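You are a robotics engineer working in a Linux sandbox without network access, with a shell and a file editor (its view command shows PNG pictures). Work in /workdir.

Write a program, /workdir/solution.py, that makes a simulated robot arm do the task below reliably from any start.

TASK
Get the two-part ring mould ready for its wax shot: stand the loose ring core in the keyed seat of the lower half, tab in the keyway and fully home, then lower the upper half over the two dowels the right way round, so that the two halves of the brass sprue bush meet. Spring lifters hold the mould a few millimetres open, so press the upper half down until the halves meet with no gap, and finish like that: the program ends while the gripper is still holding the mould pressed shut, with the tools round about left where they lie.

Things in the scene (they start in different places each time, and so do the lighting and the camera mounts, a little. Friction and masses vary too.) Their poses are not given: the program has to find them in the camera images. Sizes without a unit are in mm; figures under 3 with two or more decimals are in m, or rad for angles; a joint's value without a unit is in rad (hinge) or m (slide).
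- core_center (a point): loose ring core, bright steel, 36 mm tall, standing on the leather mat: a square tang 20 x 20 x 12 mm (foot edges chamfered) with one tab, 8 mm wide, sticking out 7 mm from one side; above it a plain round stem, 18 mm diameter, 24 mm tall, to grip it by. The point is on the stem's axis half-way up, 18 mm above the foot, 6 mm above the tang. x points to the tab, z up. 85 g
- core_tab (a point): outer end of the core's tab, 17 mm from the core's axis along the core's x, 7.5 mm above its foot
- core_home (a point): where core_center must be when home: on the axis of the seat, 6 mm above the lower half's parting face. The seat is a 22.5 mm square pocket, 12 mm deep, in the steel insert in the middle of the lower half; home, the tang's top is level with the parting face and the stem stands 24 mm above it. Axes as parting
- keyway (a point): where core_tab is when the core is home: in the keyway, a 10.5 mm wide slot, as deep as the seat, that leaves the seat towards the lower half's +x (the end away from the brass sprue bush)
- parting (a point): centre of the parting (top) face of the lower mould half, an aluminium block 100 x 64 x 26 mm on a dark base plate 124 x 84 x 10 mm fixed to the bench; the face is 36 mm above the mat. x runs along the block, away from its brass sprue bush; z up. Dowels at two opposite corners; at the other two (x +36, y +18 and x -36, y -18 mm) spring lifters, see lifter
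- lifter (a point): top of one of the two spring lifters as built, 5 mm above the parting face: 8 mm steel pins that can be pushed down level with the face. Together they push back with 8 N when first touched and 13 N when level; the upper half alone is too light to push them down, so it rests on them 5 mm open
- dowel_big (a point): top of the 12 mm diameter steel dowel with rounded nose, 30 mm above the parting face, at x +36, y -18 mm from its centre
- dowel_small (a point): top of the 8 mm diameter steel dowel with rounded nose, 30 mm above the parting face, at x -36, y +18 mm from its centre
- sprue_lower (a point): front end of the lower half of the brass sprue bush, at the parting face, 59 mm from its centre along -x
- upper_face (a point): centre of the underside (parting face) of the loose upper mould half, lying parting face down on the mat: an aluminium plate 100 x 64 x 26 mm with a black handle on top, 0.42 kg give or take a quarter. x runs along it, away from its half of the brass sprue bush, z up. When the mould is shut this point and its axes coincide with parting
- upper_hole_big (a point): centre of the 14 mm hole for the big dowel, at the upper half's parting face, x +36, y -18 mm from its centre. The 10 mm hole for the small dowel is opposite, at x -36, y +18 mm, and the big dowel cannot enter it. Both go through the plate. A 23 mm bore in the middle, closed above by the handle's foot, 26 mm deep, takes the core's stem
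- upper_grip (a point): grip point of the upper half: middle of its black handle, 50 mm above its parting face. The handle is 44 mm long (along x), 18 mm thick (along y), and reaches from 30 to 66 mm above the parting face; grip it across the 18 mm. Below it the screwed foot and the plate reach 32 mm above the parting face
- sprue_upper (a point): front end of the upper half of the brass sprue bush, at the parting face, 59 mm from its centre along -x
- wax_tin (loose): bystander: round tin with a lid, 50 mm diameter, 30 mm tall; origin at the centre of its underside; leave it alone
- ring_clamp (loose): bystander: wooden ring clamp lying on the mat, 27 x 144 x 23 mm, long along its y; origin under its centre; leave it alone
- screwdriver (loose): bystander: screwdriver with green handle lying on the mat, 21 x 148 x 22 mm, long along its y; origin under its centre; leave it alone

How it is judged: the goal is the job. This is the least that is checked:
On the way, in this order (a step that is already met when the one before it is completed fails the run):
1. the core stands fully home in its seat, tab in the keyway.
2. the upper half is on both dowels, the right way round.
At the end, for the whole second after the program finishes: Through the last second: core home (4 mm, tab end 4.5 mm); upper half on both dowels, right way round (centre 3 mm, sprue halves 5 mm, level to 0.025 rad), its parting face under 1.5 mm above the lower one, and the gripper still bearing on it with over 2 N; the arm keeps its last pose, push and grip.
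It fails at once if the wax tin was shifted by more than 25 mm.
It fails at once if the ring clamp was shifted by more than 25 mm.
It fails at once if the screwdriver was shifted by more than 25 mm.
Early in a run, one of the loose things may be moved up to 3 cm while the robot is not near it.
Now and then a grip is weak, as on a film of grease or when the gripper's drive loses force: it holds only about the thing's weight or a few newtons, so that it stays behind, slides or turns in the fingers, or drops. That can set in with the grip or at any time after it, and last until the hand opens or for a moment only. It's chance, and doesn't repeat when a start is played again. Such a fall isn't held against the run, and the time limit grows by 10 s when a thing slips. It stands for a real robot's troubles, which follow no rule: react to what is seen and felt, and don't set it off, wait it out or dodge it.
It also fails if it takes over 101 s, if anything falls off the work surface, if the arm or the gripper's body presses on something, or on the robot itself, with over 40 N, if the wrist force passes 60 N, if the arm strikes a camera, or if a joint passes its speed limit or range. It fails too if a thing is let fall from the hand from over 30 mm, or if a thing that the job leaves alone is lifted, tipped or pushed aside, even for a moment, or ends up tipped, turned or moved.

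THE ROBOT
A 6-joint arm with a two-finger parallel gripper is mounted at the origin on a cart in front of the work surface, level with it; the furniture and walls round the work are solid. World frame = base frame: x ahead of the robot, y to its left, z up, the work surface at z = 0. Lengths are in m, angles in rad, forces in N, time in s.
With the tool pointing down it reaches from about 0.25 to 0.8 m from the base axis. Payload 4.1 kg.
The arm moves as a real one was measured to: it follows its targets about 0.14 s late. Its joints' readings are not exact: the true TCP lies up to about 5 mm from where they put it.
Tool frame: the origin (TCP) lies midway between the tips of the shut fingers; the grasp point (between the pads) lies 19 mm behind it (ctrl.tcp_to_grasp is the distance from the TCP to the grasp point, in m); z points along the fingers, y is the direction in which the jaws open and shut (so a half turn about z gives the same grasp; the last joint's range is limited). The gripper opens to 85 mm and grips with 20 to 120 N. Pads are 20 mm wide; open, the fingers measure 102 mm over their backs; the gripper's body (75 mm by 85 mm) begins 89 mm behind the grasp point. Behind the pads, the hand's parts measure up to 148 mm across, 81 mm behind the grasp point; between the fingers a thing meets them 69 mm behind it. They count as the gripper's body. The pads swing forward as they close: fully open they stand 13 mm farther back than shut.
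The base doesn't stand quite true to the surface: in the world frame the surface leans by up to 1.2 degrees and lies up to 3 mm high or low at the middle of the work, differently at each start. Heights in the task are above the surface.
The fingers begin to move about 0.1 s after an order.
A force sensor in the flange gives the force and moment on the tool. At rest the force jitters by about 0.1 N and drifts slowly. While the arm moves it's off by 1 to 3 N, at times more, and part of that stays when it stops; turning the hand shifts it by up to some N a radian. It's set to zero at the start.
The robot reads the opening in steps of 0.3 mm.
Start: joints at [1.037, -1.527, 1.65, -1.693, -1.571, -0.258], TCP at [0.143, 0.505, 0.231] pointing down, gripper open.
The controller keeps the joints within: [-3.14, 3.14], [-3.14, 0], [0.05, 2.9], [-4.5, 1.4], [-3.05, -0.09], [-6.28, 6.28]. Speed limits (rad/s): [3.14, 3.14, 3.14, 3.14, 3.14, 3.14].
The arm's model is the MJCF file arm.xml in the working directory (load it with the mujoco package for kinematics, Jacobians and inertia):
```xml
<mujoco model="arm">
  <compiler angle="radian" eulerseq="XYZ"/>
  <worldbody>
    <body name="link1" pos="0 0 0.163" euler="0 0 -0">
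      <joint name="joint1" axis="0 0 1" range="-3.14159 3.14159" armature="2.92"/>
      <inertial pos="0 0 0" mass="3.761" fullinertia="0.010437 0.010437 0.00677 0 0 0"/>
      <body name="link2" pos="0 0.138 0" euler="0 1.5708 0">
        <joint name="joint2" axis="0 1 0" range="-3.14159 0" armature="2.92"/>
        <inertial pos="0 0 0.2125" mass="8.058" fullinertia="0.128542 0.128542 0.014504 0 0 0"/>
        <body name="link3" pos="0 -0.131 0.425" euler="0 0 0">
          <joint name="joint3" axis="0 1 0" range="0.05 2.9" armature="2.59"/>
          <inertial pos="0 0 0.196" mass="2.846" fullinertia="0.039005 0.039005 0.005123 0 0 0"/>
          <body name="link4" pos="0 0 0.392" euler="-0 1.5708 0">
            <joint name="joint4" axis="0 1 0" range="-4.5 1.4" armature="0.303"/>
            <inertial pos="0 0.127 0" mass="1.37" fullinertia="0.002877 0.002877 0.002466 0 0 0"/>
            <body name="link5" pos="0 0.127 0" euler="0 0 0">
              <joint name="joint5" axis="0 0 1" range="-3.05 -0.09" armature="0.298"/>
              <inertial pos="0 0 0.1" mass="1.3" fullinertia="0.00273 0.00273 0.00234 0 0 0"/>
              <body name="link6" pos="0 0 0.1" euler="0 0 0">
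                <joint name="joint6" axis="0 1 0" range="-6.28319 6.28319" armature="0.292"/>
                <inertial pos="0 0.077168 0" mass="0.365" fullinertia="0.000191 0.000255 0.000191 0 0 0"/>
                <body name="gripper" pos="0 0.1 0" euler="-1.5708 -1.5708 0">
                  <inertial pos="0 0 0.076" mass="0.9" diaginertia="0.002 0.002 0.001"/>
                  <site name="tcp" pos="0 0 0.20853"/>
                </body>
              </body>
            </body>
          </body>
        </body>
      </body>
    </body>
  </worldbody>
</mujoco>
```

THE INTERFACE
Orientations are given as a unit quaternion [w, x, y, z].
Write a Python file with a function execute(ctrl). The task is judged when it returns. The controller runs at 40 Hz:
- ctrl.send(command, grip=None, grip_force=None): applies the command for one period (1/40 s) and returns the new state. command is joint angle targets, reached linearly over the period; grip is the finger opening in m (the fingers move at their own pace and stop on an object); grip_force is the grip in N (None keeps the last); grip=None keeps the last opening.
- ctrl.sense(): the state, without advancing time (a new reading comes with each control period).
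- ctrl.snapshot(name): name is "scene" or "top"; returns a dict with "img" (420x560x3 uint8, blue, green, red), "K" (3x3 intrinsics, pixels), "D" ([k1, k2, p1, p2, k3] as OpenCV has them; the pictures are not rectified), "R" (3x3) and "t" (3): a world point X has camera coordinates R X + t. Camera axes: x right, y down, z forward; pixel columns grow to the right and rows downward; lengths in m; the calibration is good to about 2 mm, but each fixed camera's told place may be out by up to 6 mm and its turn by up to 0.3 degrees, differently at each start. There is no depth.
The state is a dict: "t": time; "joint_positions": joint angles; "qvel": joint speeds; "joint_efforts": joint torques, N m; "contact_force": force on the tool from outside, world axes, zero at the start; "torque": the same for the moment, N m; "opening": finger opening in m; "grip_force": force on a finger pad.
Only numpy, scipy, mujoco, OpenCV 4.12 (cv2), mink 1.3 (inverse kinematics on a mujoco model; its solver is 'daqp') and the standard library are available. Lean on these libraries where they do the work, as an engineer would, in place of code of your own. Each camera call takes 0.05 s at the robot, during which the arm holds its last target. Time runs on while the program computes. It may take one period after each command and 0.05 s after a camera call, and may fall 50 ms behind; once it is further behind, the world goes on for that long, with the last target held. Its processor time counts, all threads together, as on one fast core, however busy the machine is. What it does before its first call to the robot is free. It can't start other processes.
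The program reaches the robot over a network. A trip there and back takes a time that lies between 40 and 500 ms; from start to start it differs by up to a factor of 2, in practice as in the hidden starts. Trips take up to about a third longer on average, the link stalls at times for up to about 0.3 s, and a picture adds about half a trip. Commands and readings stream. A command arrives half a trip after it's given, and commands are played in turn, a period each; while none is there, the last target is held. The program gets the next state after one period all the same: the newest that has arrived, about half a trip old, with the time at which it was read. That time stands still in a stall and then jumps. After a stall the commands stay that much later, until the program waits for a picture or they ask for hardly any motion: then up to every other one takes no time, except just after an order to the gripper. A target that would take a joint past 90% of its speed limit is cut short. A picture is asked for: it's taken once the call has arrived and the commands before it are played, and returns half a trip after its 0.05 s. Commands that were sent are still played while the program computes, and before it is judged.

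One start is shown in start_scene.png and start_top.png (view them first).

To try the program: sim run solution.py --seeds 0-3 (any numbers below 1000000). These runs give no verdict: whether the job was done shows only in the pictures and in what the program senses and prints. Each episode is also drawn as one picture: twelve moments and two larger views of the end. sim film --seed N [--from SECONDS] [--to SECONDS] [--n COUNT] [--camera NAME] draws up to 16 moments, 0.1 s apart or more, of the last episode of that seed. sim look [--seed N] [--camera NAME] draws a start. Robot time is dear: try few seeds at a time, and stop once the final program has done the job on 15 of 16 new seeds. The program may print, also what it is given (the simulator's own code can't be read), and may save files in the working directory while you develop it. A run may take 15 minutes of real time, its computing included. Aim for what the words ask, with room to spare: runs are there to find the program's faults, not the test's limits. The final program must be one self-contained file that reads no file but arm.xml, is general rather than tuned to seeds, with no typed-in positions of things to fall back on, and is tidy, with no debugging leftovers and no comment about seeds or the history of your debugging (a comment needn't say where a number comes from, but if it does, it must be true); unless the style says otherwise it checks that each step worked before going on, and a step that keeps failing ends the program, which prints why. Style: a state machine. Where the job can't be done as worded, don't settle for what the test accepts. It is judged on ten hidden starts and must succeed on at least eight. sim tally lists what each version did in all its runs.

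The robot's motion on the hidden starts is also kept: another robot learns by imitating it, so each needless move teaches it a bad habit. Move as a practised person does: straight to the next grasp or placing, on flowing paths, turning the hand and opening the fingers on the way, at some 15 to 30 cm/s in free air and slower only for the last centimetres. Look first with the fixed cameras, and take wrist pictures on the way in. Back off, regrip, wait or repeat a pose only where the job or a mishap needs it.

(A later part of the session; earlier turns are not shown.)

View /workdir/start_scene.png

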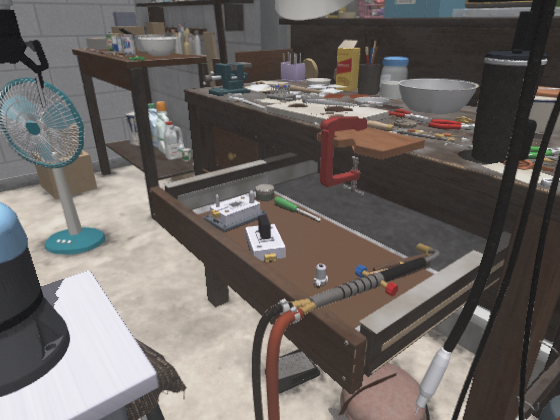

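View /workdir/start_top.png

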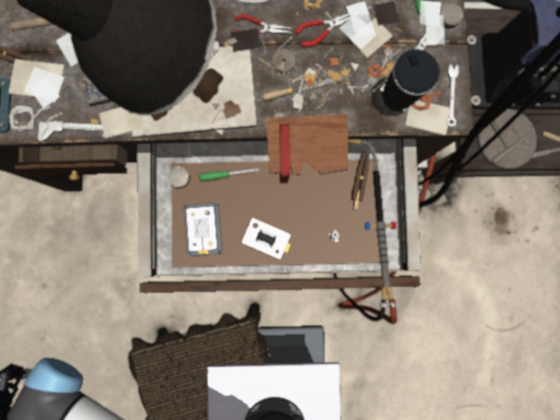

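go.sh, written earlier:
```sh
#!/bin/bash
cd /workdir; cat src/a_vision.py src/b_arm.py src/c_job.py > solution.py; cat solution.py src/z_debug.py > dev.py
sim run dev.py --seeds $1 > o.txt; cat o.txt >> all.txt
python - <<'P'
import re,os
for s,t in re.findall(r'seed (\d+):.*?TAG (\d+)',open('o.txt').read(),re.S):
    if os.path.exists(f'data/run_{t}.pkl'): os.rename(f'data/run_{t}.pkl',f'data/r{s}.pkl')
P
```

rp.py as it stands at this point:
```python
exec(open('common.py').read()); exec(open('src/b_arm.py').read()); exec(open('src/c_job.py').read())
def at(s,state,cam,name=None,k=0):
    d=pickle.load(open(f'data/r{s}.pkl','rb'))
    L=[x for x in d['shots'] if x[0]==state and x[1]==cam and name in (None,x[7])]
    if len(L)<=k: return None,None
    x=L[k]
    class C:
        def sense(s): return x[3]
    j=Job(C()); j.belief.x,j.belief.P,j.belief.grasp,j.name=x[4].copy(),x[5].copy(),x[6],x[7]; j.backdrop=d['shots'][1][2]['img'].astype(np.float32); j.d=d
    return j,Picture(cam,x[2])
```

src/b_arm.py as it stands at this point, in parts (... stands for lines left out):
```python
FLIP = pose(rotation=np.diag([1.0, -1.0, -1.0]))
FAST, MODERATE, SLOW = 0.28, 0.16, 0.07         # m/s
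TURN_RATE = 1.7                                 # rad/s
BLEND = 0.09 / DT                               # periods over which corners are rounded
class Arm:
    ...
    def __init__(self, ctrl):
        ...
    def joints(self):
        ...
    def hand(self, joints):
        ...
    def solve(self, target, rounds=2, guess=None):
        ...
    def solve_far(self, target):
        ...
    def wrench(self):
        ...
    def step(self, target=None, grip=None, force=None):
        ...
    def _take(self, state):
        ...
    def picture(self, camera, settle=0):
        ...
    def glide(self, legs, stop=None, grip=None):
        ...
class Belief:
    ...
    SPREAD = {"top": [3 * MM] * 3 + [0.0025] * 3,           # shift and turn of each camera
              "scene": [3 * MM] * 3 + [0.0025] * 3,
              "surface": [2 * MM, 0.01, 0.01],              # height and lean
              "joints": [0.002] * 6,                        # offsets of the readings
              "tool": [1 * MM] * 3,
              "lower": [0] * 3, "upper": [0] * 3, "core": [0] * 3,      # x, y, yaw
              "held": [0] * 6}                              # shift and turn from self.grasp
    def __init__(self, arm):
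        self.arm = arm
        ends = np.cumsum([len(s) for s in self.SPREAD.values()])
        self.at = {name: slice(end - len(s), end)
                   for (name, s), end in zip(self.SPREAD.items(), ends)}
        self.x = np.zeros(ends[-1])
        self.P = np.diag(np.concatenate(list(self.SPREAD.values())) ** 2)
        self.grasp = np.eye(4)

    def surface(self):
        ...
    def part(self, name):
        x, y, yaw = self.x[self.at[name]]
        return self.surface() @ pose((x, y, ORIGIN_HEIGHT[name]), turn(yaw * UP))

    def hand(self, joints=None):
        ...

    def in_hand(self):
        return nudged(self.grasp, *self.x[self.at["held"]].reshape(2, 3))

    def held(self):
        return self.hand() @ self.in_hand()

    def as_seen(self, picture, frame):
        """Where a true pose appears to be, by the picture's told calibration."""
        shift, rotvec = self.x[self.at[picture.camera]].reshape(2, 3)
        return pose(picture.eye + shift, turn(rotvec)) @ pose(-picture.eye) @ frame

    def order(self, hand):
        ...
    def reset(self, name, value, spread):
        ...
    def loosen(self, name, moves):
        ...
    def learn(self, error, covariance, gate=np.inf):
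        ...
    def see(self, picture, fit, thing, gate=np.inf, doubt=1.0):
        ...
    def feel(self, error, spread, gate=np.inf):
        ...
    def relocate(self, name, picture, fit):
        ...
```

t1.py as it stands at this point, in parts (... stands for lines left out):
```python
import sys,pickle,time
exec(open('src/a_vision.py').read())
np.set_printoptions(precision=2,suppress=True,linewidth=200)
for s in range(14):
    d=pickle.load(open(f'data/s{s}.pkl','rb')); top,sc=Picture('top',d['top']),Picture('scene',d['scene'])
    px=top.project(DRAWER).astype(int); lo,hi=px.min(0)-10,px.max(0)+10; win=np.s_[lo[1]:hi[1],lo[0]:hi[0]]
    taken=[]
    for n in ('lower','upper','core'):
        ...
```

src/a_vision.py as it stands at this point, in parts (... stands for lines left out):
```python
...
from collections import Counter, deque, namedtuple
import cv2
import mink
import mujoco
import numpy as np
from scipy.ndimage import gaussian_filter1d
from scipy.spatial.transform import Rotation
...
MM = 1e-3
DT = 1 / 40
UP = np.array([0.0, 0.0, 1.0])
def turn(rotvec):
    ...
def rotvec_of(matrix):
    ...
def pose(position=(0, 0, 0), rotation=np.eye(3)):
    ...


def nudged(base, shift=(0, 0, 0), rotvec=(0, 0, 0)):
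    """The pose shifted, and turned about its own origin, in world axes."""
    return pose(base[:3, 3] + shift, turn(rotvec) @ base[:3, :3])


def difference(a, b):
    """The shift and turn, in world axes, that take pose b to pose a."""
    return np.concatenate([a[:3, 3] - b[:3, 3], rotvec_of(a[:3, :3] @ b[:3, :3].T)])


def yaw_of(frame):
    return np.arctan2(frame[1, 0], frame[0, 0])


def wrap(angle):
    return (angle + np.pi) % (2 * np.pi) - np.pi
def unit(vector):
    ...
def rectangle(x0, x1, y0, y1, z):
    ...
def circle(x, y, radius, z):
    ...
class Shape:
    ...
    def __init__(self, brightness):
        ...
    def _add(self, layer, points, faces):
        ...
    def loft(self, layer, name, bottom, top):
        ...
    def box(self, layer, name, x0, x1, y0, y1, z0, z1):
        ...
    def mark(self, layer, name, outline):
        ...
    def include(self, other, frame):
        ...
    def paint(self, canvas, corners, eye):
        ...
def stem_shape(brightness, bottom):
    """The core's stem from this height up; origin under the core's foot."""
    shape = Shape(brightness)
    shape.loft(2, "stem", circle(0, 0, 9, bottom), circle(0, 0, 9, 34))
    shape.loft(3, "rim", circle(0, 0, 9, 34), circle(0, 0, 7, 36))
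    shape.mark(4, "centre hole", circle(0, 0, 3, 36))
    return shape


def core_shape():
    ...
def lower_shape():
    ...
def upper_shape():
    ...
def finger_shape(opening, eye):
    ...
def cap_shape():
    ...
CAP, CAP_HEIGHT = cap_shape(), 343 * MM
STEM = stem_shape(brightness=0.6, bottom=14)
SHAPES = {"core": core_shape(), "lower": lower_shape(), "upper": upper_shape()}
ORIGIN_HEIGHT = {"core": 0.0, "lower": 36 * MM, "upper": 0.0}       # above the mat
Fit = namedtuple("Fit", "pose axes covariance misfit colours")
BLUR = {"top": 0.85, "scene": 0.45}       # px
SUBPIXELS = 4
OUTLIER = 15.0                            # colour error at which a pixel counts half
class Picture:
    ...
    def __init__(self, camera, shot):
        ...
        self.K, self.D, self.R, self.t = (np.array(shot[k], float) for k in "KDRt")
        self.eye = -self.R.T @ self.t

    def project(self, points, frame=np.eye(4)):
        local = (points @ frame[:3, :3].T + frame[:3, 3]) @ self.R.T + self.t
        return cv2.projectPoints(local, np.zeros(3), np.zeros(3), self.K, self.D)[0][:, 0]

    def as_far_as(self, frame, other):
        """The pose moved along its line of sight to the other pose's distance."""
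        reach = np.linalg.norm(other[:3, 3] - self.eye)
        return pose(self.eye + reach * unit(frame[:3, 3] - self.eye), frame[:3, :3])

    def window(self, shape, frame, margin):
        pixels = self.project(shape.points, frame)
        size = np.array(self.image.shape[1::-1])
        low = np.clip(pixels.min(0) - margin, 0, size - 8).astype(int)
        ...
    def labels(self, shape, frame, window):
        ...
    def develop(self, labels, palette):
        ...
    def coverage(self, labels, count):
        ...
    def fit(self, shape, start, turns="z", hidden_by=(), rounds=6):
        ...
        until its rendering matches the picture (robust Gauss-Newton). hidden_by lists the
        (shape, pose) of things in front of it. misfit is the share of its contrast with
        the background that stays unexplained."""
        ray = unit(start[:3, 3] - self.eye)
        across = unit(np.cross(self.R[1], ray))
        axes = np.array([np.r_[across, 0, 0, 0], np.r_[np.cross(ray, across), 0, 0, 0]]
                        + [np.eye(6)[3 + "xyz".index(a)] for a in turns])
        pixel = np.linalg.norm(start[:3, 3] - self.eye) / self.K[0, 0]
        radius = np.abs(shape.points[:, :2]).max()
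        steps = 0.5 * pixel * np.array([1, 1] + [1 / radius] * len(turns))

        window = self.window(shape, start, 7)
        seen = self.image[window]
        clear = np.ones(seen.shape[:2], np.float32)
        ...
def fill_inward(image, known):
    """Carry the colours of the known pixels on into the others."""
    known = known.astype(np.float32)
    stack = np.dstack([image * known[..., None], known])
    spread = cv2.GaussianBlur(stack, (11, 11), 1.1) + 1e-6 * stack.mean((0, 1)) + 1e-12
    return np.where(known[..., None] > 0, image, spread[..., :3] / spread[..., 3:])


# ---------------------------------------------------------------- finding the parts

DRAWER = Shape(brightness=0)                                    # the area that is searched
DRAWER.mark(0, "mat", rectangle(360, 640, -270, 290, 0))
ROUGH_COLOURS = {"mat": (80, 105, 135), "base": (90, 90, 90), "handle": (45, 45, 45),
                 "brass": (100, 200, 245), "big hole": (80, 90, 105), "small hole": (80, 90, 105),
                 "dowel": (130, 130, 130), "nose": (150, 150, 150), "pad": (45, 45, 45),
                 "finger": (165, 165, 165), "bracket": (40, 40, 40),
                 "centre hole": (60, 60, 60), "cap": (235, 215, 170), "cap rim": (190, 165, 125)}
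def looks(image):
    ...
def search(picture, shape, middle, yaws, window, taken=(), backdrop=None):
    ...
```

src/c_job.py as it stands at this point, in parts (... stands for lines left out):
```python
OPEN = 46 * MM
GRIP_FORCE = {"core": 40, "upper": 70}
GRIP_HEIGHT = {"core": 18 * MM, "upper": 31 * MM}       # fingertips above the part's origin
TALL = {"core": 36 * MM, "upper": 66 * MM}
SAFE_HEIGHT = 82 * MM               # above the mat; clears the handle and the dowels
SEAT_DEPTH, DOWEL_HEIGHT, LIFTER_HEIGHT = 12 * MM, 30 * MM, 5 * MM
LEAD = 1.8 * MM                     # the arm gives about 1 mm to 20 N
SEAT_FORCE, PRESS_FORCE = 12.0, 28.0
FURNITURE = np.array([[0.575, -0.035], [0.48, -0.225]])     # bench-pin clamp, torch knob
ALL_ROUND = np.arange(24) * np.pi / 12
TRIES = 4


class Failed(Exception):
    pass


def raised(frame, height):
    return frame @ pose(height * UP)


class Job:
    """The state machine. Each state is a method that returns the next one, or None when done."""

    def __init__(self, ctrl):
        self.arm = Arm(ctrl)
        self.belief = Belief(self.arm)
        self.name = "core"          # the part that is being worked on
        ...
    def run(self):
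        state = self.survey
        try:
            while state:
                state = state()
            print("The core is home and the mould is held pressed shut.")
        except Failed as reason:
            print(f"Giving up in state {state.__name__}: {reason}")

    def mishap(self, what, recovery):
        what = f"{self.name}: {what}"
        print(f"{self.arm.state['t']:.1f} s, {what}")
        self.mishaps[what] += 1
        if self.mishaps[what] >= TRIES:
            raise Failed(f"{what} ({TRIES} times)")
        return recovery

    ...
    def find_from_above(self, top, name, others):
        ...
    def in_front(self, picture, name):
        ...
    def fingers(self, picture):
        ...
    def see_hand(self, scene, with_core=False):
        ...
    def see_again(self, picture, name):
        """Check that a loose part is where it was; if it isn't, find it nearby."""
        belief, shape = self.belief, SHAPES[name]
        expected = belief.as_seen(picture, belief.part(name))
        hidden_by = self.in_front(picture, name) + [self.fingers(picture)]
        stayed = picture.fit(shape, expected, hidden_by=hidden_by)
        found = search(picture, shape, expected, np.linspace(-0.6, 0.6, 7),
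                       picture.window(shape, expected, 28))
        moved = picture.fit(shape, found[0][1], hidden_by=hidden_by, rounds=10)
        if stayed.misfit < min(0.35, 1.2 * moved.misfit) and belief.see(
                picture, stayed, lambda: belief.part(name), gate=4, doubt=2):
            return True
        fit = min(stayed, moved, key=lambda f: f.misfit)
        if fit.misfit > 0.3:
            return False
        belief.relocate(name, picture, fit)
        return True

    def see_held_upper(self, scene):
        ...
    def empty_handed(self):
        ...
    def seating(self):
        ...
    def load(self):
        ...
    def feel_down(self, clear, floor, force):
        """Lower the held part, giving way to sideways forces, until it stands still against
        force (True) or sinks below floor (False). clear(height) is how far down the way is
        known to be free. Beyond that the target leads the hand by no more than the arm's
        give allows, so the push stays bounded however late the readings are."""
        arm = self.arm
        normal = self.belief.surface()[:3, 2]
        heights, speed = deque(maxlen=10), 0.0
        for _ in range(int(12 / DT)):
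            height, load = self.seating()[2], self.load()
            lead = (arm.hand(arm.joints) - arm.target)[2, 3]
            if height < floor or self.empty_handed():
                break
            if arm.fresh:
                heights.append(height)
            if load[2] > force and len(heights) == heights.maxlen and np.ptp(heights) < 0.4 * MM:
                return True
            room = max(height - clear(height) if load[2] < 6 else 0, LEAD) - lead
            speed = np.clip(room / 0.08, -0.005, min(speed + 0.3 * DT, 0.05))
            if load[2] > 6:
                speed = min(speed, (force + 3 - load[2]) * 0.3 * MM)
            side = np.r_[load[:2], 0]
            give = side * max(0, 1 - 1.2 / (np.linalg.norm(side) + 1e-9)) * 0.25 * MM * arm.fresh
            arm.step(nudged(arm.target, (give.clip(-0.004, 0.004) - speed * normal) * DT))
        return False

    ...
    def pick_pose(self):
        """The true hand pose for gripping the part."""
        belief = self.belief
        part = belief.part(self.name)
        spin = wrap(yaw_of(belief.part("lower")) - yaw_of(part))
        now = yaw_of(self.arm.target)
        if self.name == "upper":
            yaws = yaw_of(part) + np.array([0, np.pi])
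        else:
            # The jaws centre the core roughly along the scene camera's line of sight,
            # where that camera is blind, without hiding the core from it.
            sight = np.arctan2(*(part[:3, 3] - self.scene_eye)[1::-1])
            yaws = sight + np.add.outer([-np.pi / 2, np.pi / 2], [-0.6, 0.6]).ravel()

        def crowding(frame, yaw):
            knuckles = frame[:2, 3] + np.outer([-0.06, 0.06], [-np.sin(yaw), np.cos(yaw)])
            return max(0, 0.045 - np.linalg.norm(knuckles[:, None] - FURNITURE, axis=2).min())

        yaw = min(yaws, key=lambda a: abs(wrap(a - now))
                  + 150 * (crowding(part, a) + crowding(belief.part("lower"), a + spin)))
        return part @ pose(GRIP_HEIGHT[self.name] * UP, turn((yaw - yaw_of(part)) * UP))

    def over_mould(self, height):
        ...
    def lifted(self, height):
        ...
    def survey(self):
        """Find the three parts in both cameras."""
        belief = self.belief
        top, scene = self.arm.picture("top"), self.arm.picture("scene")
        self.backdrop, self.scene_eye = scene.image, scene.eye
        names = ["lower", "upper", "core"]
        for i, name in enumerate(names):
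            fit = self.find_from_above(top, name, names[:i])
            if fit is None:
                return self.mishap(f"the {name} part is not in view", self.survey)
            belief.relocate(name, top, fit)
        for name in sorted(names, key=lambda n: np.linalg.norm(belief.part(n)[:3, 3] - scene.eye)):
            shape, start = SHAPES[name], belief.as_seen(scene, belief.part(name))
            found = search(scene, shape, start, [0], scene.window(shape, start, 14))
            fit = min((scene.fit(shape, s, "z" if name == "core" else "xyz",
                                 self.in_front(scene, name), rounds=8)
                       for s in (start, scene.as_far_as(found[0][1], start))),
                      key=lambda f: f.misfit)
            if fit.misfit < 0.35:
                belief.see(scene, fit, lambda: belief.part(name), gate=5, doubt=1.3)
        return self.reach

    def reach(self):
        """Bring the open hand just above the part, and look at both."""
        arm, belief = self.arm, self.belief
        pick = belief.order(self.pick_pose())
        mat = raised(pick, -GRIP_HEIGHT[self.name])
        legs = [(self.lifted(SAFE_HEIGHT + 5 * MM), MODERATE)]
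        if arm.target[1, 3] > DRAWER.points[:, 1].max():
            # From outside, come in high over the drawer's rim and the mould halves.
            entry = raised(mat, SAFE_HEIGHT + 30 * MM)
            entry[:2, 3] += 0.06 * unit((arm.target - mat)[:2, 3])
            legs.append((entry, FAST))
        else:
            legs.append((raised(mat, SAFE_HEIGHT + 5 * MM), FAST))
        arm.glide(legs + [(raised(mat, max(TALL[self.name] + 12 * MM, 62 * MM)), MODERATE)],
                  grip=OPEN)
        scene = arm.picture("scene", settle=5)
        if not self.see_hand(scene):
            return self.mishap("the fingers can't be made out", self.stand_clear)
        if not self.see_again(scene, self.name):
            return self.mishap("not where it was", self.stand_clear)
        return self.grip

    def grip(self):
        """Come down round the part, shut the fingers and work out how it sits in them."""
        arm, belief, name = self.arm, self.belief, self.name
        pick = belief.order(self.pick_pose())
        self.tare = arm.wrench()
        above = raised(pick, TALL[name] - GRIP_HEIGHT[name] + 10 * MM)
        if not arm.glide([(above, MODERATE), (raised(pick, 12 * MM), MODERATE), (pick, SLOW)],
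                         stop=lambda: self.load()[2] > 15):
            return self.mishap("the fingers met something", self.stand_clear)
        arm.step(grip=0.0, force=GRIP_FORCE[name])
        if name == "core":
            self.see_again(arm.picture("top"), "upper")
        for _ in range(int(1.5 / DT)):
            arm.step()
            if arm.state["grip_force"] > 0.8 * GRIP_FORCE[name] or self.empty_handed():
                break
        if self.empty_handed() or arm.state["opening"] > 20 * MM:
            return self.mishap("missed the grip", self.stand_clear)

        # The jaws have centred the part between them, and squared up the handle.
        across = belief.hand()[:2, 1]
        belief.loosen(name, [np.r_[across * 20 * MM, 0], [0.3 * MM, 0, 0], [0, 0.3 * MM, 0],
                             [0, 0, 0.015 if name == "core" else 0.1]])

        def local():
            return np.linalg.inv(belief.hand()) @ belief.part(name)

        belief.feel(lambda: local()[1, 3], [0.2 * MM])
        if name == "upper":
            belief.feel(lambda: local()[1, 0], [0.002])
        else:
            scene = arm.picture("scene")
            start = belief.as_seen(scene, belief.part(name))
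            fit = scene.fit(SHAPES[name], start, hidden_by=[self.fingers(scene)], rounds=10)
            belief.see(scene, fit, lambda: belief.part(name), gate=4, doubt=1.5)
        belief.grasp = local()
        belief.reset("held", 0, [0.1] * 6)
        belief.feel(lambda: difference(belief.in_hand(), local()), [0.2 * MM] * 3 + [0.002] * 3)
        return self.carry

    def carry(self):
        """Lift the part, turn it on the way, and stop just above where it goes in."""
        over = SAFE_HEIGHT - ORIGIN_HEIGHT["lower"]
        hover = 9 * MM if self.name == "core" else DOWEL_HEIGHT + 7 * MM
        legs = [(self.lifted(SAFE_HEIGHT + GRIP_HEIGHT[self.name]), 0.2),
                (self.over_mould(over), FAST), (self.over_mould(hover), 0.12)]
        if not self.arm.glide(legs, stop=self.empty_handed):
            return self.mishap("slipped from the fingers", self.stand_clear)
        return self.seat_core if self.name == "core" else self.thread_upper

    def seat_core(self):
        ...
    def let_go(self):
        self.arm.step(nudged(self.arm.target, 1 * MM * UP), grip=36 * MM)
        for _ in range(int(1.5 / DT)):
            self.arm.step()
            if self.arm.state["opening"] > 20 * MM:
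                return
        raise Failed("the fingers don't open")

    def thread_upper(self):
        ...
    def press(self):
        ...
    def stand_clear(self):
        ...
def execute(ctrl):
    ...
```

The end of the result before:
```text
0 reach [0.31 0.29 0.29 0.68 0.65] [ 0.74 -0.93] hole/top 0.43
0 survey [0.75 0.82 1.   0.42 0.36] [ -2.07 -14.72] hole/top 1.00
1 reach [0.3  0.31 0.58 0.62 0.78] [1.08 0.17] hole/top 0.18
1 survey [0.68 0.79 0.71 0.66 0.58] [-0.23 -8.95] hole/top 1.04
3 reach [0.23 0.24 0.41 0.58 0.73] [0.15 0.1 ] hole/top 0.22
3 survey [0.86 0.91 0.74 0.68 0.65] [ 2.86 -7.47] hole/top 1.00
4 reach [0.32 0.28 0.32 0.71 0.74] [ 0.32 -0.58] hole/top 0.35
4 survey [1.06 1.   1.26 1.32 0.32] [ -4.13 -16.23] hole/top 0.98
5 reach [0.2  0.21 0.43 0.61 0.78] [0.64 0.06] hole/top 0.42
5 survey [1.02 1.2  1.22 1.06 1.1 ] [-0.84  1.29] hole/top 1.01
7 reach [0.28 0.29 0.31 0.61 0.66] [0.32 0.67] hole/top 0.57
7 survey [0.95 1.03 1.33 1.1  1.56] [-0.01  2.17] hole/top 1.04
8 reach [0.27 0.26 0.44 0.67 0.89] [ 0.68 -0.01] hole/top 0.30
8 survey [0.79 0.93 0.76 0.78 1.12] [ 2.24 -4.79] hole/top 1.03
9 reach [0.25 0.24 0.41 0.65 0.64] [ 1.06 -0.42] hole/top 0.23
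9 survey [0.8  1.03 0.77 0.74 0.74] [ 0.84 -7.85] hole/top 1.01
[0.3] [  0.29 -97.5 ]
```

```bash
cd /workdir; python - <<'E'
s=open('src/b_arm.py').read()
s=s.replace('''        self.grasp = np.eye(4)
''','''        self.grasp = np.eye(4)
        self.height = dict(ORIGIN_HEIGHT)
''').replace("(x, y, ORIGIN_HEIGHT[name])","(x, y, self.height[name])")
s=s.replace('''    def as_seen(''','''    def wrist_cap(self):
        return raised(self.hand(), CAP_HEIGHT)

    def as_seen(''')
open('src/b_arm.py','w').write(s)
s=open('src/a_vision.py').read()
s=s.replace('''def difference(''','''def raised(frame, height):
    """The pose moved along its own z."""
    return frame @ pose(height * UP)


def difference(''').replace('''def yaw_of(''','''def apart(a, b):
    """The distance between two poses as seen from above."""
    return np.linalg.norm(a[:2, 3] - b[:2, 3])


def yaw_of(''')
s=s.replace('''    def as_far_as(self, frame, other):
        """The pose moved along its line of sight to the other pose's distance."""
        reach = np.linalg.norm(other[:3, 3] - self.eye)
        return pose(self.eye + reach * unit(''','''    def distance(self, frame):
        return np.linalg.norm(frame[:3, 3] - self.eye)

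    def as_far_as(self, frame, other):
        """The pose moved along its line of sight to the other pose's distance."""
        return pose(self.eye + self.distance(other) * unit(''').replace("np.linalg.norm(start[:3, 3] - self.eye) / self.K","self.distance(start) / self.K")
s+='''

def best(fits):
    return min(fits, key=lambda fit: fit.misfit)


def fit_near(picture, shape, expected, turns, hidden_by=(), backdrop=None):
    """Fit a shape that may be some pixels away from where it's expected."""
    _, found = search(picture, shape, expected, [0], picture.window(shape, expected, 14),
                      backdrop=backdrop)[0]
    return best(picture.fit(shape, start, turns, hidden_by, rounds=8)
                for start in (expected, picture.as_far_as(found, expected)))


def find_in_drawer(top, name, taken):
    """Search the whole drawer for a part, and try each way round that has a like outline."""
    shape = SHAPES[name]
    middle = pose(DRAWER.points.mean(0) + ORIGIN_HEIGHT[name] * UP)
    _, found = search(top, shape, middle, np.arange(24) * np.pi / 12,
                      top.window(DRAWER, np.eye(4), 10), taken)[0]
    first = top.fit(shape, found, rounds=10)
    ways = 4 if name == "core" else 2
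    return best([first] + [top.fit(shape, nudged(first.pose, rotvec=2 * np.pi * i / ways * UP))
                           for i in range(1, ways)])
'''
open('src/a_vision.py','w').write(s)
E
cat > src/c_job.py <<'E'


# ---------------------------------------------------------------- the job

OPEN, AJAR = 46 * MM, 34 * MM
GRIP_FORCE = {"core": 40, "upper": 60}
GRIP_HEIGHT = {"core": 18 * MM, "upper": 31 * MM}       # fingertips above the part's origin
TALL = {"core": 36 * MM, "upper": 66 * MM}
SAFE_HEIGHT = 82 * MM               # above the mat; clears the handle and the dowels
SEAT_DEPTH, DOWEL_HEIGHT, LIFTER_HEIGHT = 12 * MM, 30 * MM, 5 * MM
HOVER = {"core": 8 * MM, "upper": DOWEL_HEIGHT + 6 * MM}        # above the parting face
THREADED = DOWEL_HEIGHT - 8.5 * MM  # below this the upper half is past the dowels' noses
LEAD = 1.8 * MM                     # the arm gives about 1 mm to 20 N
LEVER = 0.29                        # moment at the sensor for each N sideways on a held part
TOUCH_FORCE, SHUT_FORCE, PRESS_FORCE = 10.0, 21.0, 29.0
CLAMP, TORCH = np.array([[0.575, -0.035], [0.48, -0.225]])      # fixtures at knuckle height
TRIES = 4


class Failed(Exception):
    pass


def beyond(vector, band):
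    """What is left of the vector outside a dead band."""
    return vector * max(0, 1 - band / (np.linalg.norm(vector) + 1e-9))


class Job:
    """The state machine. Each state is a method that returns the next one, or None when done:

    survey > reach > descend > grip > carry > seat_core
           > reach > descend > grip > carry > thread_upper > close_mould > press

    regrip, back_off, put_back, inspect_seat, stand_clear and find_again follow mishaps.
    """

    def __init__(self, ctrl):
        self.arm = Arm(ctrl)
        self.belief = Belief(self.arm)
        self.name = "core"          # the part that is being worked on
        self.first_scene = None     # the scene camera's view with the arm out of it
        self.spot = None            # where the part last stood on the mat
        self.tare = np.zeros(6)
        self.mishaps = Counter()

    def run(self):
        state = self.survey
        try:
            while state:
                state = state()
            print("The core is home and the mould is held pressed shut.")
        except Failed as reason:
            print(f"Giving up in state {state.__name__}: {reason}")

    def mishap(self, what, *recoveries):
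        """Count a mishap and return a recovery, taking them in turn if it comes again."""
        what = f"{self.name}: {what}"
        print(f"{self.arm.state['t']:.1f} s, {what}")
        self.mishaps[what] += 1
        if self.mishaps[what] >= TRIES:
            raise Failed(f"{what} ({TRIES} times)")
        return recoveries[(self.mishaps[what] - 1) % len(recoveries)]

    # ---- looking

    def expected(self, picture, name):
        return self.belief.as_seen(picture, self.belief.part(name))

    def in_front(self, picture, name):
        """The mould halves that are nearer to the camera than this part."""
        distance = picture.distance(self.expected(picture, name))
        halves = [(SHAPES[n], self.expected(picture, n)) for n in ("lower", "upper") if n != name]
        return [half for half in halves if picture.distance(half[1]) < distance]

    def fingers(self, picture):
        hand = self.belief.as_seen(picture, self.belief.hand())
        eye = hand[:3, :3].T @ (picture.eye - hand[:3, 3])
        return finger_shape(self.arm.state["opening"], eye), hand

    def see_hand(self, scene, core=None):
        """Learn from where the fingers are seen; core is the pose of the core between them."""
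        shape, hand = self.fingers(scene)
        if core is None:
            fit = fit_near(scene, shape, hand, "", backdrop=self.first_scene.image)
        else:
            shape.include(SHAPES["core"], core)
            fit = best(scene.fit(shape, raised(hand, z * MM), "") for z in (-1, 1))
        self.belief.loosen("tool", 0.25 * MM * np.eye(3))
        return fit.misfit < 0.55 and self.belief.see(scene, fit, self.belief.hand, gate=4.5,
                                                     doubt=max(1.5, 8 * fit.misfit))

    def see_wrist(self, top):
        fit = fit_near(top, CAP, self.belief.as_seen(top, self.belief.wrist_cap()), "")
        if fit.misfit < 0.25:
            self.belief.see(top, fit, self.belief.wrist_cap, gate=4.5, doubt=6)

    def see_again(self, picture, name):
        """Check that a loose part is where it was; if it isn't, find it nearby."""
        belief, shape = self.belief, SHAPES[name]
        expected = self.expected(picture, name)
        hidden_by = self.in_front(picture, name) + [self.fingers(picture)]
        fit = picture.fit(shape, expected, "z", hidden_by)
        _, found = search(picture, shape, expected, np.linspace(-0.5, 0.5, 5),
                          picture.window(shape, expected, 26))[0]
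        elsewhere = picture.fit(shape, found, "z", hidden_by, rounds=10)
        if elsewhere.misfit < 0.85 * fit.misfit:
            fit = elsewhere
        shadowed = name == "upper" and picture.camera == "scene"
        if fit.misfit > (0.5 if shadowed else 0.22):
            return False
        if not belief.see(picture, fit, lambda: belief.part(name), 4, 3 if shadowed else 2):
            belief.relocate(name, picture, fit)
        return True

    def see_held_upper(self, scene):
        """Learn how the upper half sits in the fingers; it may have slid or swung in them."""
        belief, shape = self.belief, SHAPES["upper"]
        expected = belief.as_seen(scene, belief.held())
        hidden_by = [self.fingers(scene)]
        fit = scene.fit(shape, expected, "", hidden_by)
        slipped = best(scene.fit(shape, raised(expected, -z * MM), "xyz", hidden_by)
                       for z in (0, 6, 12))
        if slipped.misfit > 0.8 * fit.misfit and belief.see(scene, fit, belief.held, 4, doubt=3):
            return
        slipped = scene.fit(shape, slipped.pose, "xyz", hidden_by, rounds=12)
        belief.loosen("held", [[2 * MM, 0, 0, 0, 0, 0], [0, 0, 10 * MM, 0, 0, 0],
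                               0.15 * np.array([-48 * MM, 0, 0, 0, 1, 0])])
        belief.see(scene, slipped, belief.held, gate=5, doubt=3)

    def see_core_in_seat(self, scene):
        """How far above home the core stands in the seat, or None if it isn't seen there."""
        home = raised(self.expected(scene, "lower"), -SEAT_DEPTH)
        fits = [scene.fit(STEM, raised(home, z * MM), "", rounds=8) for z in range(0, 13, 3)]
        fits = [fit for fit in fits if fit.misfit < 0.5
                and fit.colours["centre hole"].sum() < 0.8 * fit.colours["rim", "top"].sum()]
        if not fits:
            return None
        fit = best(fits)
        return fit.axes[1] @ difference(fit.pose, home) / fit.axes[1, 2]

    # ---- feeling

    def empty_handed(self):
        return self.arm.state["opening"] < 7 * MM

    def grip_weak(self):
        return all(s["grip_force"] < 0.35 * GRIP_FORCE[self.name] for s in self.arm.recent)

    def load(self):
        return self.arm.wrench() - self.tare

    def seating(self, frame=None):
        """The held part's position in the lower half's frame, or in another."""
        frame = self.belief.part("lower") if frame is None else frame
        return (np.linalg.inv(frame) @ self.belief.held())[:3, 3]

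    def feel_down(self, clear, floor, force, frame=None):
        """Lower the held part, giving way to sideways forces, until it stands still against
        force (True) or sinks below the height floor (False). The way is free down to the
        height clear. Beyond that the target leads the hand by at most LEAD, so the push stays
        bounded however late the readings are."""
        arm = self.arm
        normal = self.belief.surface()[:3, 2]
        heights, speed = deque(maxlen=6), 0.005
        for _ in range(int(10 / DT)):
            height, load = self.seating(frame)[2], self.load()
            if height < floor or self.empty_handed():
                return False
            if arm.fresh:
                heights.append(height)
            side = np.cross(UP, load[3:]) / LEVER
            wedged = np.linalg.norm(side) - 0.3 * max(load[2], 0)     # more than friction explains
            if (load[2] > force and wedged < 2 and len(heights) == heights.maxlen
                    and np.ptp(heights) < 0.15 * MM):
                break
            lead = (arm.hand(arm.joints) - arm.target)[2, 3]
            free = height - clear if load[2] < 5 and wedged < 3 else 0
            speed = np.clip((max(free, LEAD) - lead) / 0.05, 0, min(speed + 0.3 * DT, 0.05))
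            if load[2] > 5:
                speed = min(speed, (force + 3 - load[2]) * 0.4 * MM)
            if wedged > 3:
                speed = min(speed, max(6 - wedged, 0) * MM)
            give = (beyond(side, 0.8) * 0.35 * MM / (1 + max(load[2], 0) / 15)).clip(-0.003, 0.003)
            arm.step(nudged(arm.target, (give * arm.fresh - speed * normal) * DT))
        return True

    def let_go(self):
        self.arm.step(grip=AJAR)
        for _ in range(int(2 / DT)):
            self.arm.step()
            if self.arm.state["opening"] > 21 * MM:
                return
        raise Failed("the fingers don't open")

    # ---- planning

    def pick_pose(self):
        """The true hand pose for gripping the part."""
        part, lower = self.belief.part(self.name), self.belief.part("lower")
        spin = wrap(yaw_of(lower) - yaw_of(part))
        if self.name == "upper":
            yaws = yaw_of(part) + np.array([0, np.pi])
        else:
            # The jaws centre the core roughly along the scene camera's line of sight,
            # where that camera is blind, without hiding the core from it.
            sight = np.arctan2(*(part[:3, 3] - self.first_scene.eye)[1::-1])
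            yaws = sight + np.add.outer([-np.pi / 2, np.pi / 2], [-0.6, 0.6]).ravel()

        def crowding(frame, yaw):
            knuckles = frame[:2, 3] + np.outer([-0.06, 0.06], [-np.sin(yaw), np.cos(yaw)])
            return max(0, 0.045 - np.linalg.norm(knuckles[:, None] - [CLAMP, TORCH], axis=2).min())

        def cost(yaw):
            swing = abs(wrap(yaw - yaw_of(self.arm.target)))
            return swing + 150 * (crowding(part, yaw) + crowding(lower, yaw + spin))

        yaw = min(yaws, key=cost)
        return part @ pose(GRIP_HEIGHT[self.name] * UP, turn((yaw - yaw_of(part)) * UP))

    def holding_at(self, height, frame=None):
        """The target that holds the part square above the lower half, or above another frame."""
        frame = self.belief.part("lower") if frame is None else frame
        return self.belief.order(raised(frame, height) @ np.linalg.inv(self.belief.in_hand()))

    def lifted(self, target, height):
        """The target, raised until the fingertips are at least this far above the mat."""
        surface = self.belief.surface()
        hand = self.belief.hand(self.arm.solve_far(target))
        return nudged(target, surface[:3, 2] * max(height - (np.linalg.inv(surface) @ hand)[2, 3], 0))

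    def arch(self, goal, height, landing):
        """Legs that lead up, across at this height, clear of the clamp, and down to the goal."""
        if apart(goal, self.arm.target) < 6 * MM:
            return [(goal, landing)]
        start, end = self.lifted(self.arm.target, height), self.lifted(goal, height)
        legs = [(start, 0.2), (end, FAST), (goal, landing)]
        share = (CLAMP[1] - start[1, 3]) / (end[1, 3] - start[1, 3] + 1e-9)
        passing = nudged(start, *(share * difference(end, start)).reshape(2, 3))
        if 0.1 < share < 0.9 and passing[0, 3] > CLAMP[0] - 0.085:
            passing[0, 3] = CLAMP[0] - 0.085
            legs.insert(1, (passing, FAST))
        return legs

    # ---- states

    def survey(self):
        """Find the three parts in both cameras."""
        belief = self.belief
        top, scene = self.arm.picture("top"), self.arm.picture("scene")
        self.first_scene = scene
        names = ["lower", "upper", "core"]
        for i, name in enumerate(names):
            fit = find_in_drawer(top, name, [self.expected(top, other) for other in names[:i]])
            if fit.misfit > 0.3:
                return self.mishap(f"no {name} part is seen in the drawer", self.survey)
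            belief.relocate(name, top, fit)
        for name in sorted(names, key=lambda n: scene.distance(belief.part(n))):
            fit = fit_near(scene, SHAPES[name], self.expected(scene, name),
                           "z" if name == "core" else "xyz", self.in_front(scene, name))
            if fit.misfit < 0.35:
                belief.see(scene, fit, lambda: belief.part(name), gate=5, doubt=1.3)
        return self.reach

    def reach(self):
        """Bring the open hand just above the part, and look at both."""
        arm, belief, name = self.arm, self.belief, self.name
        hover = raised(belief.order(self.pick_pose()), 45 * MM)
        from_outside = arm.target[1, 3] > DRAWER.points[:, 1].max()
        if from_outside:
            # Come in on a slope that clears the drawer's rim and the mould halves.
            entry = self.lifted(hover, SAFE_HEIGHT + 30 * MM)
            entry[:2, 3] += 0.06 * unit((arm.target - hover)[:2, 3])
            arm.glide([(entry, FAST), (hover, MODERATE)], grip=OPEN)
        else:
            arm.glide(self.arch(hover, SAFE_HEIGHT + 5 * MM + belief.height[name], MODERATE),
                      grip=OPEN)
        if name == "core":
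            top = arm.picture("top", settle=5)
            self.see_wrist(top)
            if from_outside:
                self.see_again(top, "upper")
        scene = arm.picture("scene", settle=0 if name == "core" else 5)
        if not self.see_hand(scene) and name == "core":
            return self.mishap("the fingers can't be made out", self.stand_clear)
        if not belief.height[name] and not self.see_again(scene, name):
            return self.mishap("not where it was", self.stand_clear)
        return self.descend

    def descend(self):
        """Bring the fingers down round the part."""
        pick = self.belief.order(self.pick_pose())
        above = raised(pick, TALL[self.name] - GRIP_HEIGHT[self.name] + 10 * MM)
        self.tare = self.arm.wrench()
        if not self.arm.glide([(above, MODERATE), (raised(pick, 12 * MM), MODERATE), (pick, SLOW)],
                              stop=lambda: self.load()[2] > 15):
            return self.mishap("the fingers met something", self.stand_clear)
        return self.grip

    def grip(self):
        """Shut the fingers and work out how the part sits in them."""
        arm, belief, name = self.arm, self.belief, self.name
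        arm.step(grip=0.0, force=GRIP_FORCE[name])
        shut_for = 0
        for _ in range(int(2 / DT)):
            arm.step()
            shut_for += arm.fresh and arm.state["opening"] < 20 * MM
            if shut_for > 8 or shut_for and arm.state["grip_force"] > 0.8 * GRIP_FORCE[name]:
                break
        if self.empty_handed() or not shut_for:
            return self.mishap("missed the grip", self.stand_clear)

        def local():
            return np.linalg.inv(belief.hand()) @ belief.part(name)

        # The jaws have centred the part between them, and squared up the handle.
        belief.loosen(name, [np.r_[belief.hand()[:2, 1] * 20 * MM, 0], [0.3 * MM, 0, 0],
                             [0, 0.3 * MM, 0], [0, 0, 0.012 if name == "core" else 0.1]])
        belief.feel(lambda: local()[1, 3], [0.3 * MM])
        if name == "upper":
            belief.feel(lambda: local()[1, 0], [0.002])
        elif not belief.height[name]:
            scene = arm.picture("scene")
            fit = scene.fit(SHAPES[name], self.expected(scene, name), "z", [self.fingers(scene)], 10)
            belief.see(scene, fit, lambda: belief.part(name), gate=4, doubt=1.8)
            self.see_hand(scene, local())
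        if self.grip_weak():
            return self.mishap("the grip is weak", self.regrip)
        belief.grasp = local()
        belief.reset("held", 0, [0.1] * 6)
        belief.feel(lambda: difference(belief.in_hand(), local()), [0.2 * MM] * 3 + [0.002] * 3)
        if belief.height[name]:
            return self.put_back if name == "core" else self.close_mould
        self.spot = belief.part(name)
        return self.carry

    def carry(self):
        """Lift the part, turn it on the way, and stop just above where it goes in."""
        def slipping():
            return self.empty_handed() or self.grip_weak() and apart(self.arm.target, self.spot) < 0.02

        legs = self.arch(self.holding_at(HOVER[self.name]), SAFE_HEIGHT + GRIP_HEIGHT[self.name], 0.12)
        if not self.arm.glide(legs, stop=slipping):
            return self.mishap("the grip gave way", self.put_back)
        return self.seat_core if self.name == "core" else self.thread_upper

    def seat_core(self):
        """Line the core up by eye, feel it down to the bottom of its seat and let go."""
        arm, belief = self.arm, self.belief
        scene = arm.picture("scene", settle=5)
        if not self.empty_handed():
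            self.see_hand(scene, belief.in_hand())
            self.tare = arm.wrench()
            arm.glide([(self.holding_at(1 * MM), SLOW)])
        stands = self.feel_down(0, -SEAT_DEPTH - 4 * MM, TOUCH_FORCE)
        if self.empty_handed():
            return self.mishap("the grip gave way", self.stand_clear)
        height = self.seating()[2]
        if height > -4.5 * MM or height > -9 * MM and self.grip_weak():
            if height > -1.5 * MM:
                belief.feel(self.seating, [1.5 * MM, 1.5 * MM, 0.7 * MM], gate=4)
            return self.mishap("stopped at the seat's mouth", self.put_back, self.back_off)
        home = stands and abs(height + SEAT_DEPTH) < 2.5 * MM and not self.grip_weak()
        if home:
            belief.feel(lambda: self.seating() + SEAT_DEPTH * UP, [1 * MM, 1 * MM, 0.3 * MM])
        arm.step(raised(arm.target, 1 * MM))
        self.let_go()
        if not home:
            return self.inspect_seat
        self.name = "upper"
        return self.reach

    def thread_upper(self):
        """Line the upper half up by eye and feel it over the dowels' noses."""
        arm = self.arm
        scene = arm.picture("scene", settle=5)
        if not self.empty_handed():
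            self.see_held_upper(scene)
            if self.belief.in_hand()[2, 2] < np.cos(0.15):
                return self.mishap("it has swung in the fingers", self.put_back)
            self.tare = arm.wrench()
            arm.glide([(self.holding_at(DOWEL_HEIGHT - 0.5 * MM), SLOW)])
        if self.feel_down(DOWEL_HEIGHT, THREADED, TOUCH_FORCE):
            return self.mishap("stopped on the dowels' noses", self.back_off, self.put_back)
        return self.close_mould

    def close_mould(self):
        """Slide the upper half down the dowels and push the lifters in."""
        stands = self.feel_down(LIFTER_HEIGHT - 2 * MM, -6 * MM, SHUT_FORCE)
        if not stands:
            return self.mishap("the grip gave way", self.stand_clear)
        if self.seating()[2] > 1.5 * MM:
            self.see_held_upper(self.arm.picture("scene"))
            if self.seating()[2] > 1.5 * MM:
                return self.mishap("stuck on the dowels", self.back_off, self.put_back)
        return self.press

    def press(self):
        """Bear down evenly, letting the upper half bed flat, until the push is steady."""
        arm, steady = self.arm, 0
        for _ in range(int(6 / DT)):
            load = self.load()
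            side = np.r_[load[:2], 0]
            rocking = np.r_[load[3:5], 0] + LEVER * np.cross(UP, side)
            spin = (0.02 * beyond(rocking, 0.3)).clip(-0.012, 0.012)
            velocity = (0.08 * MM * ((load[2] - PRESS_FORCE) * UP + beyond(side, 1.5))
                        + np.cross(spin, GRIP_HEIGHT["upper"] * UP))
            arm.step(nudged(arm.target, velocity * DT, spin * DT) if arm.fresh else None)
            steady = steady + arm.fresh if abs(load[2] - PRESS_FORCE) < 5 else 0
            if steady > 0.6 / DT and abs(self.seating()[2]) < 3 * MM:
                return None
        return self.mishap("the push doesn't hold", self.stand_clear)

    # ---- states after a mishap

    def regrip(self):
        self.let_go()
        for _ in range(int(0.2 / DT)):
            self.arm.step()
        return self.grip

    def back_off(self):
        """Lift the part out again, keeping some of what it gave way sideways, for a new try."""
        self.belief.loosen("held", 1 * MM * np.eye(6)[:2])
        self.belief.feel(lambda: self.seating()[:2], [1 * MM] * 2)
        self.arm.glide([(raised(self.arm.target, HOVER[self.name] - self.seating()[2]), SLOW)])
        return self.seat_core if self.name == "core" else self.thread_upper

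    def put_back(self):
        """Stand the part where it came from, to grip it afresh."""
        name, belief = self.name, self.belief
        if self.empty_handed():
            return self.stand_clear
        above = self.holding_at(np.clip(self.seating(self.spot)[2], 0, 15 * MM), self.spot)
        self.arm.glide(self.arch(above, SAFE_HEIGHT + GRIP_HEIGHT[name], 0.12), self.empty_handed)
        self.tare = self.arm.wrench()
        self.feel_down(15 * MM, 0, 6, self.spot)
        if self.empty_handed():
            return self.stand_clear
        self.let_go()
        on_mat = np.linalg.inv(belief.surface()) @ self.spot
        belief.height[name] = 0.0
        belief.reset(name, [*on_mat[:2, 3], yaw_of(on_mat)], [3 * MM, 3 * MM, 0.2])
        return self.reach

    def inspect_seat(self):
        """The core didn't feel plainly home, so look."""
        self.arm.glide([(self.lifted(self.arm.target, SAFE_HEIGHT + 10 * MM), MODERATE)])
        proud = self.see_core_in_seat(self.arm.picture("scene", settle=5))
        if proud is None:
            return self.mishap("not seen in the seat", self.stand_clear)
        return self.after_core_in_seat(proud)

    def after_core_in_seat(self, proud):
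        """Go on to the upper half if the core is home, else take the core out again."""
        belief = self.belief
        if proud < 2.5 * MM:
            self.name = "upper"
            return self.reach
        belief.height["core"] = ORIGIN_HEIGHT["lower"] - SEAT_DEPTH + proud
        belief.reset("core", belief.x[belief.at["lower"]], [1.5 * MM, 1.5 * MM, 0.2])
        return self.mishap("stands proud of its seat", self.reach)

    def stand_clear(self):
        """Open the hand and draw it back, out of both cameras' way."""
        self.let_go()
        up = self.lifted(self.arm.target, SAFE_HEIGHT + 45 * MM)
        back = pose((DRAWER.points[:, 0].min() - 0.02, up[1, 3], 0.16), turn(yaw_of(up) * UP))
        self.arm.glide([(up, MODERATE), (back, FAST)])
        return self.find_again

    def find_again(self):
        """Look for a lost part on the mat and on the lower half."""
        belief, name = self.belief, self.name
        top = self.arm.picture("top", settle=5)
        lower = self.expected(top, "lower")
        if name == "upper":
            fit = top.fit(SHAPES[name], raised(lower, LIFTER_HEIGHT))
            handle, plate = (fit.colours[face, "top"].sum() for face in ("handle", "block"))
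            if fit.misfit < 0.25 and apart(fit.pose, lower) < 3 * MM and handle < 0.6 * plate:
                belief.height[name] = ORIGIN_HEIGHT["lower"] + LIFTER_HEIGHT
                belief.relocate(name, top, fit)
                return self.reach
        taken = [lower] + ([self.expected(top, "upper")] if name == "core" else [])
        fit = find_in_drawer(top, name, taken)
        if fit.misfit < 0.22:
            belief.height[name] = 0.0
            belief.relocate(name, top, fit)
            return self.reach
        proud = self.see_core_in_seat(self.arm.picture("scene")) if name == "core" else None
        if proud is not None:
            return self.after_core_in_seat(proud)
        return self.mishap("not found standing anywhere", self.find_again)


def execute(ctrl):
    Job(ctrl).run()
E
./go.sh 0,2,6,8 || true; grep -v -e 'see relocate top' -e 'see survey' -e drawn -e TAG o.txt
```

```text
seed 0: ran (44.13 s, 1.25 s of it while the program computed)
  peaks (forces smoothed over 0.04 s; joint_speed as a share of its limit): {'wrist_N': 29.83, 'joint_speed': 0.67}
  printed:
    0.00 survey core open 85.5 gf 0
    0.47 reach core open 85.5 gf 0
       see see_wrist top [-0.47 -3.39] mis 0.05 
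       see see_again top [-0.1   0.    0.31] mis 0.10 
       see see_hand scene [3.83 2.5 ] mis 0.17 
       see see_again scene [-0.21 -0.23 -0.77] mis 0.10 
    4.99 descend core open 46.0 gf 0
    5.84 grip core open 46.0 gf 0
       see grip scene [-0.75  0.29 -7.11] mis 0.14 
       see see_hand scene [0.03 0.17] mis 0.20 
    6.58 carry core open 14.5 gf 42
    9.14 seat_core core open 14.5 gf 41
       see see_hand scene [ 0.4  -1.41] mis 0.31 
       FEEL True [  0.57  -2.06 -13.1 ] load [-4.06 -1.72 14.18 -0.6   1.24 -0.03] maxside 9.3 3.9s
    14.29 reach upper open 22.8 gf 0
       see see_hand scene [ 0.04 -0.17] mis 0.37 
       see see_again scene [-0.15 -0.74  0.26] mis 0.35 
    16.23 descend upper open 46.0 gf 0
    17.06 grip upper open 46.0 gf 0
    17.57 carry upper open 15.6 gf 65
    19.58 thread_upper upper open 15.6 gf 59
       see see_held_upper scene [-0.02 -1.43] mis 0.23 
       FEEL True [-0.39 -1.34 24.58] load [-3.75 -0.26 10.15 -0.64  1.11 -0.16] maxside 6.3 1.9s
    22.5 s, upper: stopped on the dowels' noses
    22.49 back_off upper open 15.6 gf 60
    23.04 thread_upper upper open 15.6 gf 59
       see see_held_upper scene [-0.13 -0.14] mis 0.26 
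       FEEL True [-0.16 -0.4  23.98] load [-7.57 -0.63 18.72 -0.58  2.08 -0.22] maxside 10.5 1.8s
    25.9 s, upper: stopped on the dowels' noses
    25.86 put_back upper open 15.6 gf 60
       FEEL True [  52.19 -127.38  -35.88] load [-3.08 -0.11 13.65  0.26  1.18  0.05] maxside 3.1 3.7s
    32.23 reach upper open 21.5 gf 5
       see see_hand scene [0.42 0.15] mis 0.34 
       see see_again scene [-8.5  -0.52  0.24] mis 0.37 
    33.48 descend upper open 46.0 gf 0
    34.38 grip upper open 46.0 gf 0
    34.86 carry upper open 15.6 gf 62
    36.88 thread_upper upper open 15.6 gf 59
       see see_held_upper scene [ 0.4  -1.08] mis 0.24 
       FEEL True [-0.38 -0.7  24.29] load [-6.01 -0.06 13.51 -0.61  1.58 -0.19] maxside 8.7 1.6s
    39.5 s, upper: stopped on the dowels' noses
    39.50 back_off upper open 15.6 gf 61
    40.09 thread_upper upper open 15.6 gf 59
       see see_held_upper scene [-0.14 -0.44] mis 0.24 
       FEEL True [-0.18 -0.22 24.02] load [-7.42 -0.5  17.81 -0.43  2.05 -0.2 ] maxside 10.8 1.6s
    42.7 s, upper: stopped on the dowels' noses
    FAILED upper: stopped on the dowels' noses (4 times)
    surface [ 3.88  0.66 -0.24] hand err [ 3.1  -2.09  0.25 -1.22 -4.16 -2.15]
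seed 2: ran (28.97 s, 0.86 s of it while the program computed)
  peaks (forces smoothed over 0.04 s; joint_speed as a share of its limit): {'wrist_N': 33.93, 'joint_speed': 0.45}
  printed:
    0.00 survey core open 85.5 gf 0
    0.69 reach core open 85.5 gf 0
       see see_wrist top [-2.89  0.72] mis 0.06 
       see see_again top [-27.69  -8.86   0.27] mis 0.12 REJECTED
       see see_hand scene [2.89 1.1 ] mis 0.14 
       see see_again scene [-0.19 -0.03  1.11] mis 0.09 
    5.56 descend core open 46.0 gf 0
    6.38 grip core open 46.0 gf 0
       see grip scene [-0.55  0.39  3.24] mis 0.13 
       see see_hand scene [ 0.18 -0.24] mis 0.20 
    7.42 carry core open 14.2 gf 41
    9.62 seat_core core open 14.2 gf 41
       see see_hand scene [ 0.77 -1.53] mis 0.22 
       FEEL True [  0.34  -1.72 -11.53] load [-3.68 -0.32 11.88 -0.28  1.18 -0.01] maxside 7.2 4.3s
    15.46 reach upper open 25.3 gf 0
       see see_hand scene [-0.05  0.02] mis 0.27 
       see see_again scene [-0.36  0.1  -1.13] mis 0.17 
    17.25 descend upper open 46.0 gf 0
    18.09 grip upper open 46.0 gf 0
    18.67 carry upper open 15.6 gf 61
    20.46 thread_upper upper open 15.6 gf 59
       see see_held_upper scene [ 0.44 -0.82] mis 0.21 
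       FEEL False [-0.32 -0.21 21.44] load [-1.4  -1.31  1.19 -0.33  0.08 -0.03] maxside 1.9 2.1s
    23.73 close_mould upper open 15.6 gf 59
       FEEL True [ 0.33 -0.52  0.13] load [-5.15 -3.57 24.47 -0.65  1.66 -0.09] maxside 6.3 2.4s
    26.08 press upper open 15.6 gf 63
    DONE [ 0.25 -0.52  0.1 ] [-1.29 -0.17 25.25  0.23  0.48 -0.1 ]
    surface [ 1.35  0.79 -0.62] hand err [ 1.59 -0.66  0.86 -1.27 -3.85 -1.26]
seed 6: ran (29.66 s, 0.75 s of it while the program computed)
  peaks (forces smoothed over 0.04 s; joint_speed as a share of its limit): {'wrist_N': 27.93, 'joint_speed': 0.68}
  printed:
    0.00 survey core open 85.5 gf 0
    0.52 reach core open 85.5 gf 0
       see see_wrist top [-2.33 -1.95] mis 0.13 
       see see_again top [-0.06  0.01  0.06] mis 0.08 
       see see_hand scene [3.72 1.58] mis 0.15 
       see see_again scene [ 0.04 -0.22 -1.41] mis 0.09 
    5.11 descend core open 46.0 gf 0
    5.97 grip core open 46.0 gf 0
       see grip scene [ 0.75 -0.87 -0.61] mis 0.15 
       see see_hand scene [0.22 0.07] mis 0.22 
    6.83 carry core open 14.5 gf 42
    9.62 seat_core core open 14.5 gf 41
       see see_hand scene [-0.21 -1.53] mis 0.29 
       FEEL True [  0.43   0.05 -11.91] load [-1.26 -0.78 10.64 -0.08  0.58  0.02] maxside 1.5 3.2s
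    14.18 reach upper open 22.8 gf 0
       see see_hand scene [-0.1  -0.23] mis 0.30 
       see see_again scene [ 0.14  0.01 -0.27] mis 0.21 
    16.14 descend upper open 46.0 gf 0
    20.65 grip upper open 46.0 gf 0
    21.27 carry upper open 15.6 gf 63
    22.70 thread_upper upper open 15.6 gf 60
       see see_held_upper scene [0.59 0.19] mis 0.29 
       FEEL False [-0.31 -0.03 21.45] load [ 0.26 -0.09  0.76 -0.22 -0.01 -0.03] maxside 1.6 1.7s
    25.49 close_mould upper open 15.6 gf 60
       FEEL True [ 0.48 -0.03  0.13] load [-3.67 -1.96 21.76 -0.39  1.35  0.01] maxside 4.2 2.0s
    27.48 press upper open 15.6 gf 64
    DONE [0.79 0.02 0.  ] [-5.34 -1.28 31.33 -0.19  1.84  0.02]
    surface [3.66 0.17 0.47] hand err [ 1.41 -0.2   0.4  -0.04 -3.37 -0.28]
seed 8: ran (26.06 s, 0.71 s of it while the program computed)
  peaks (forces smoothed over 0.04 s; joint_speed as a share of its limit): {'wrist_N': 31.9, 'joint_speed': 0.37}
  printed:
    0.00 survey core open 85.5 gf 0
    0.61 reach core open 85.5 gf 0
       see see_wrist top [ 0.83 -1.42] mis 0.10 
       see see_again top [ 0.12 -0.11 -0.21] mis 0.08 
       see see_hand scene [2.99 0.11] mis 0.15 
       see see_again scene [ 9.32 -8.32 -2.74] mis 0.09 REJECTED
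       see relocate scene [-3.23  0.48  0.01] mis 0.09 
    5.29 descend core open 46.0 gf 0
    6.17 grip core open 46.0 gf 0
       see grip scene [ 0.06 -0.25  1.75] mis 0.18 
       see see_hand scene [ 0.48 -0.11] mis 0.21 
    7.08 carry core open 14.5 gf 42
    9.45 seat_core core open 14.5 gf 41
       see see_hand scene [ 1.13 -0.29] mis 0.31 
       FEEL True [  0.32  -0.01 -11.55] load [-3.   -1.24 12.3  -0.17  1.16 -0.02] maxside 3.3 3.3s
    14.13 reach upper open 22.8 gf 0
       see see_hand scene [-0.36 -0.23] mis 0.26 
       see see_again scene [-0.17 -0.25 -0.15] mis 0.15 
    15.98 descend upper open 46.0 gf 0
    16.80 grip upper open 46.0 gf 0
    17.33 carry upper open 15.6 gf 63
    18.88 thread_upper upper open 15.6 gf 60
       see see_held_upper scene [ 0.7  -0.73] mis 0.29 
       FEEL False [-0.26  0.04 21.39] load [ 0.09 -1.14 -0.34 -0.22 -0.03 -0.  ] maxside 1.7 1.9s
    21.82 close_mould upper open 15.6 gf 60
       FEEL True [ 0.58 -0.14  0.18] load [-4.81 -2.63 21.48 -0.45  1.54 -0.01] maxside 5.5 2.1s
    23.89 press upper open 15.6 gf 63
    DONE [ 0.63 -0.18  0.04] [-7.79 -3.19 31.61 -0.45  2.54 -0.04]
    surface [ 1.18 -0.11  0.06] hand err [ 1.6  -0.86  0.76 -0.57 -3.1  -1.31]
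4 run
```

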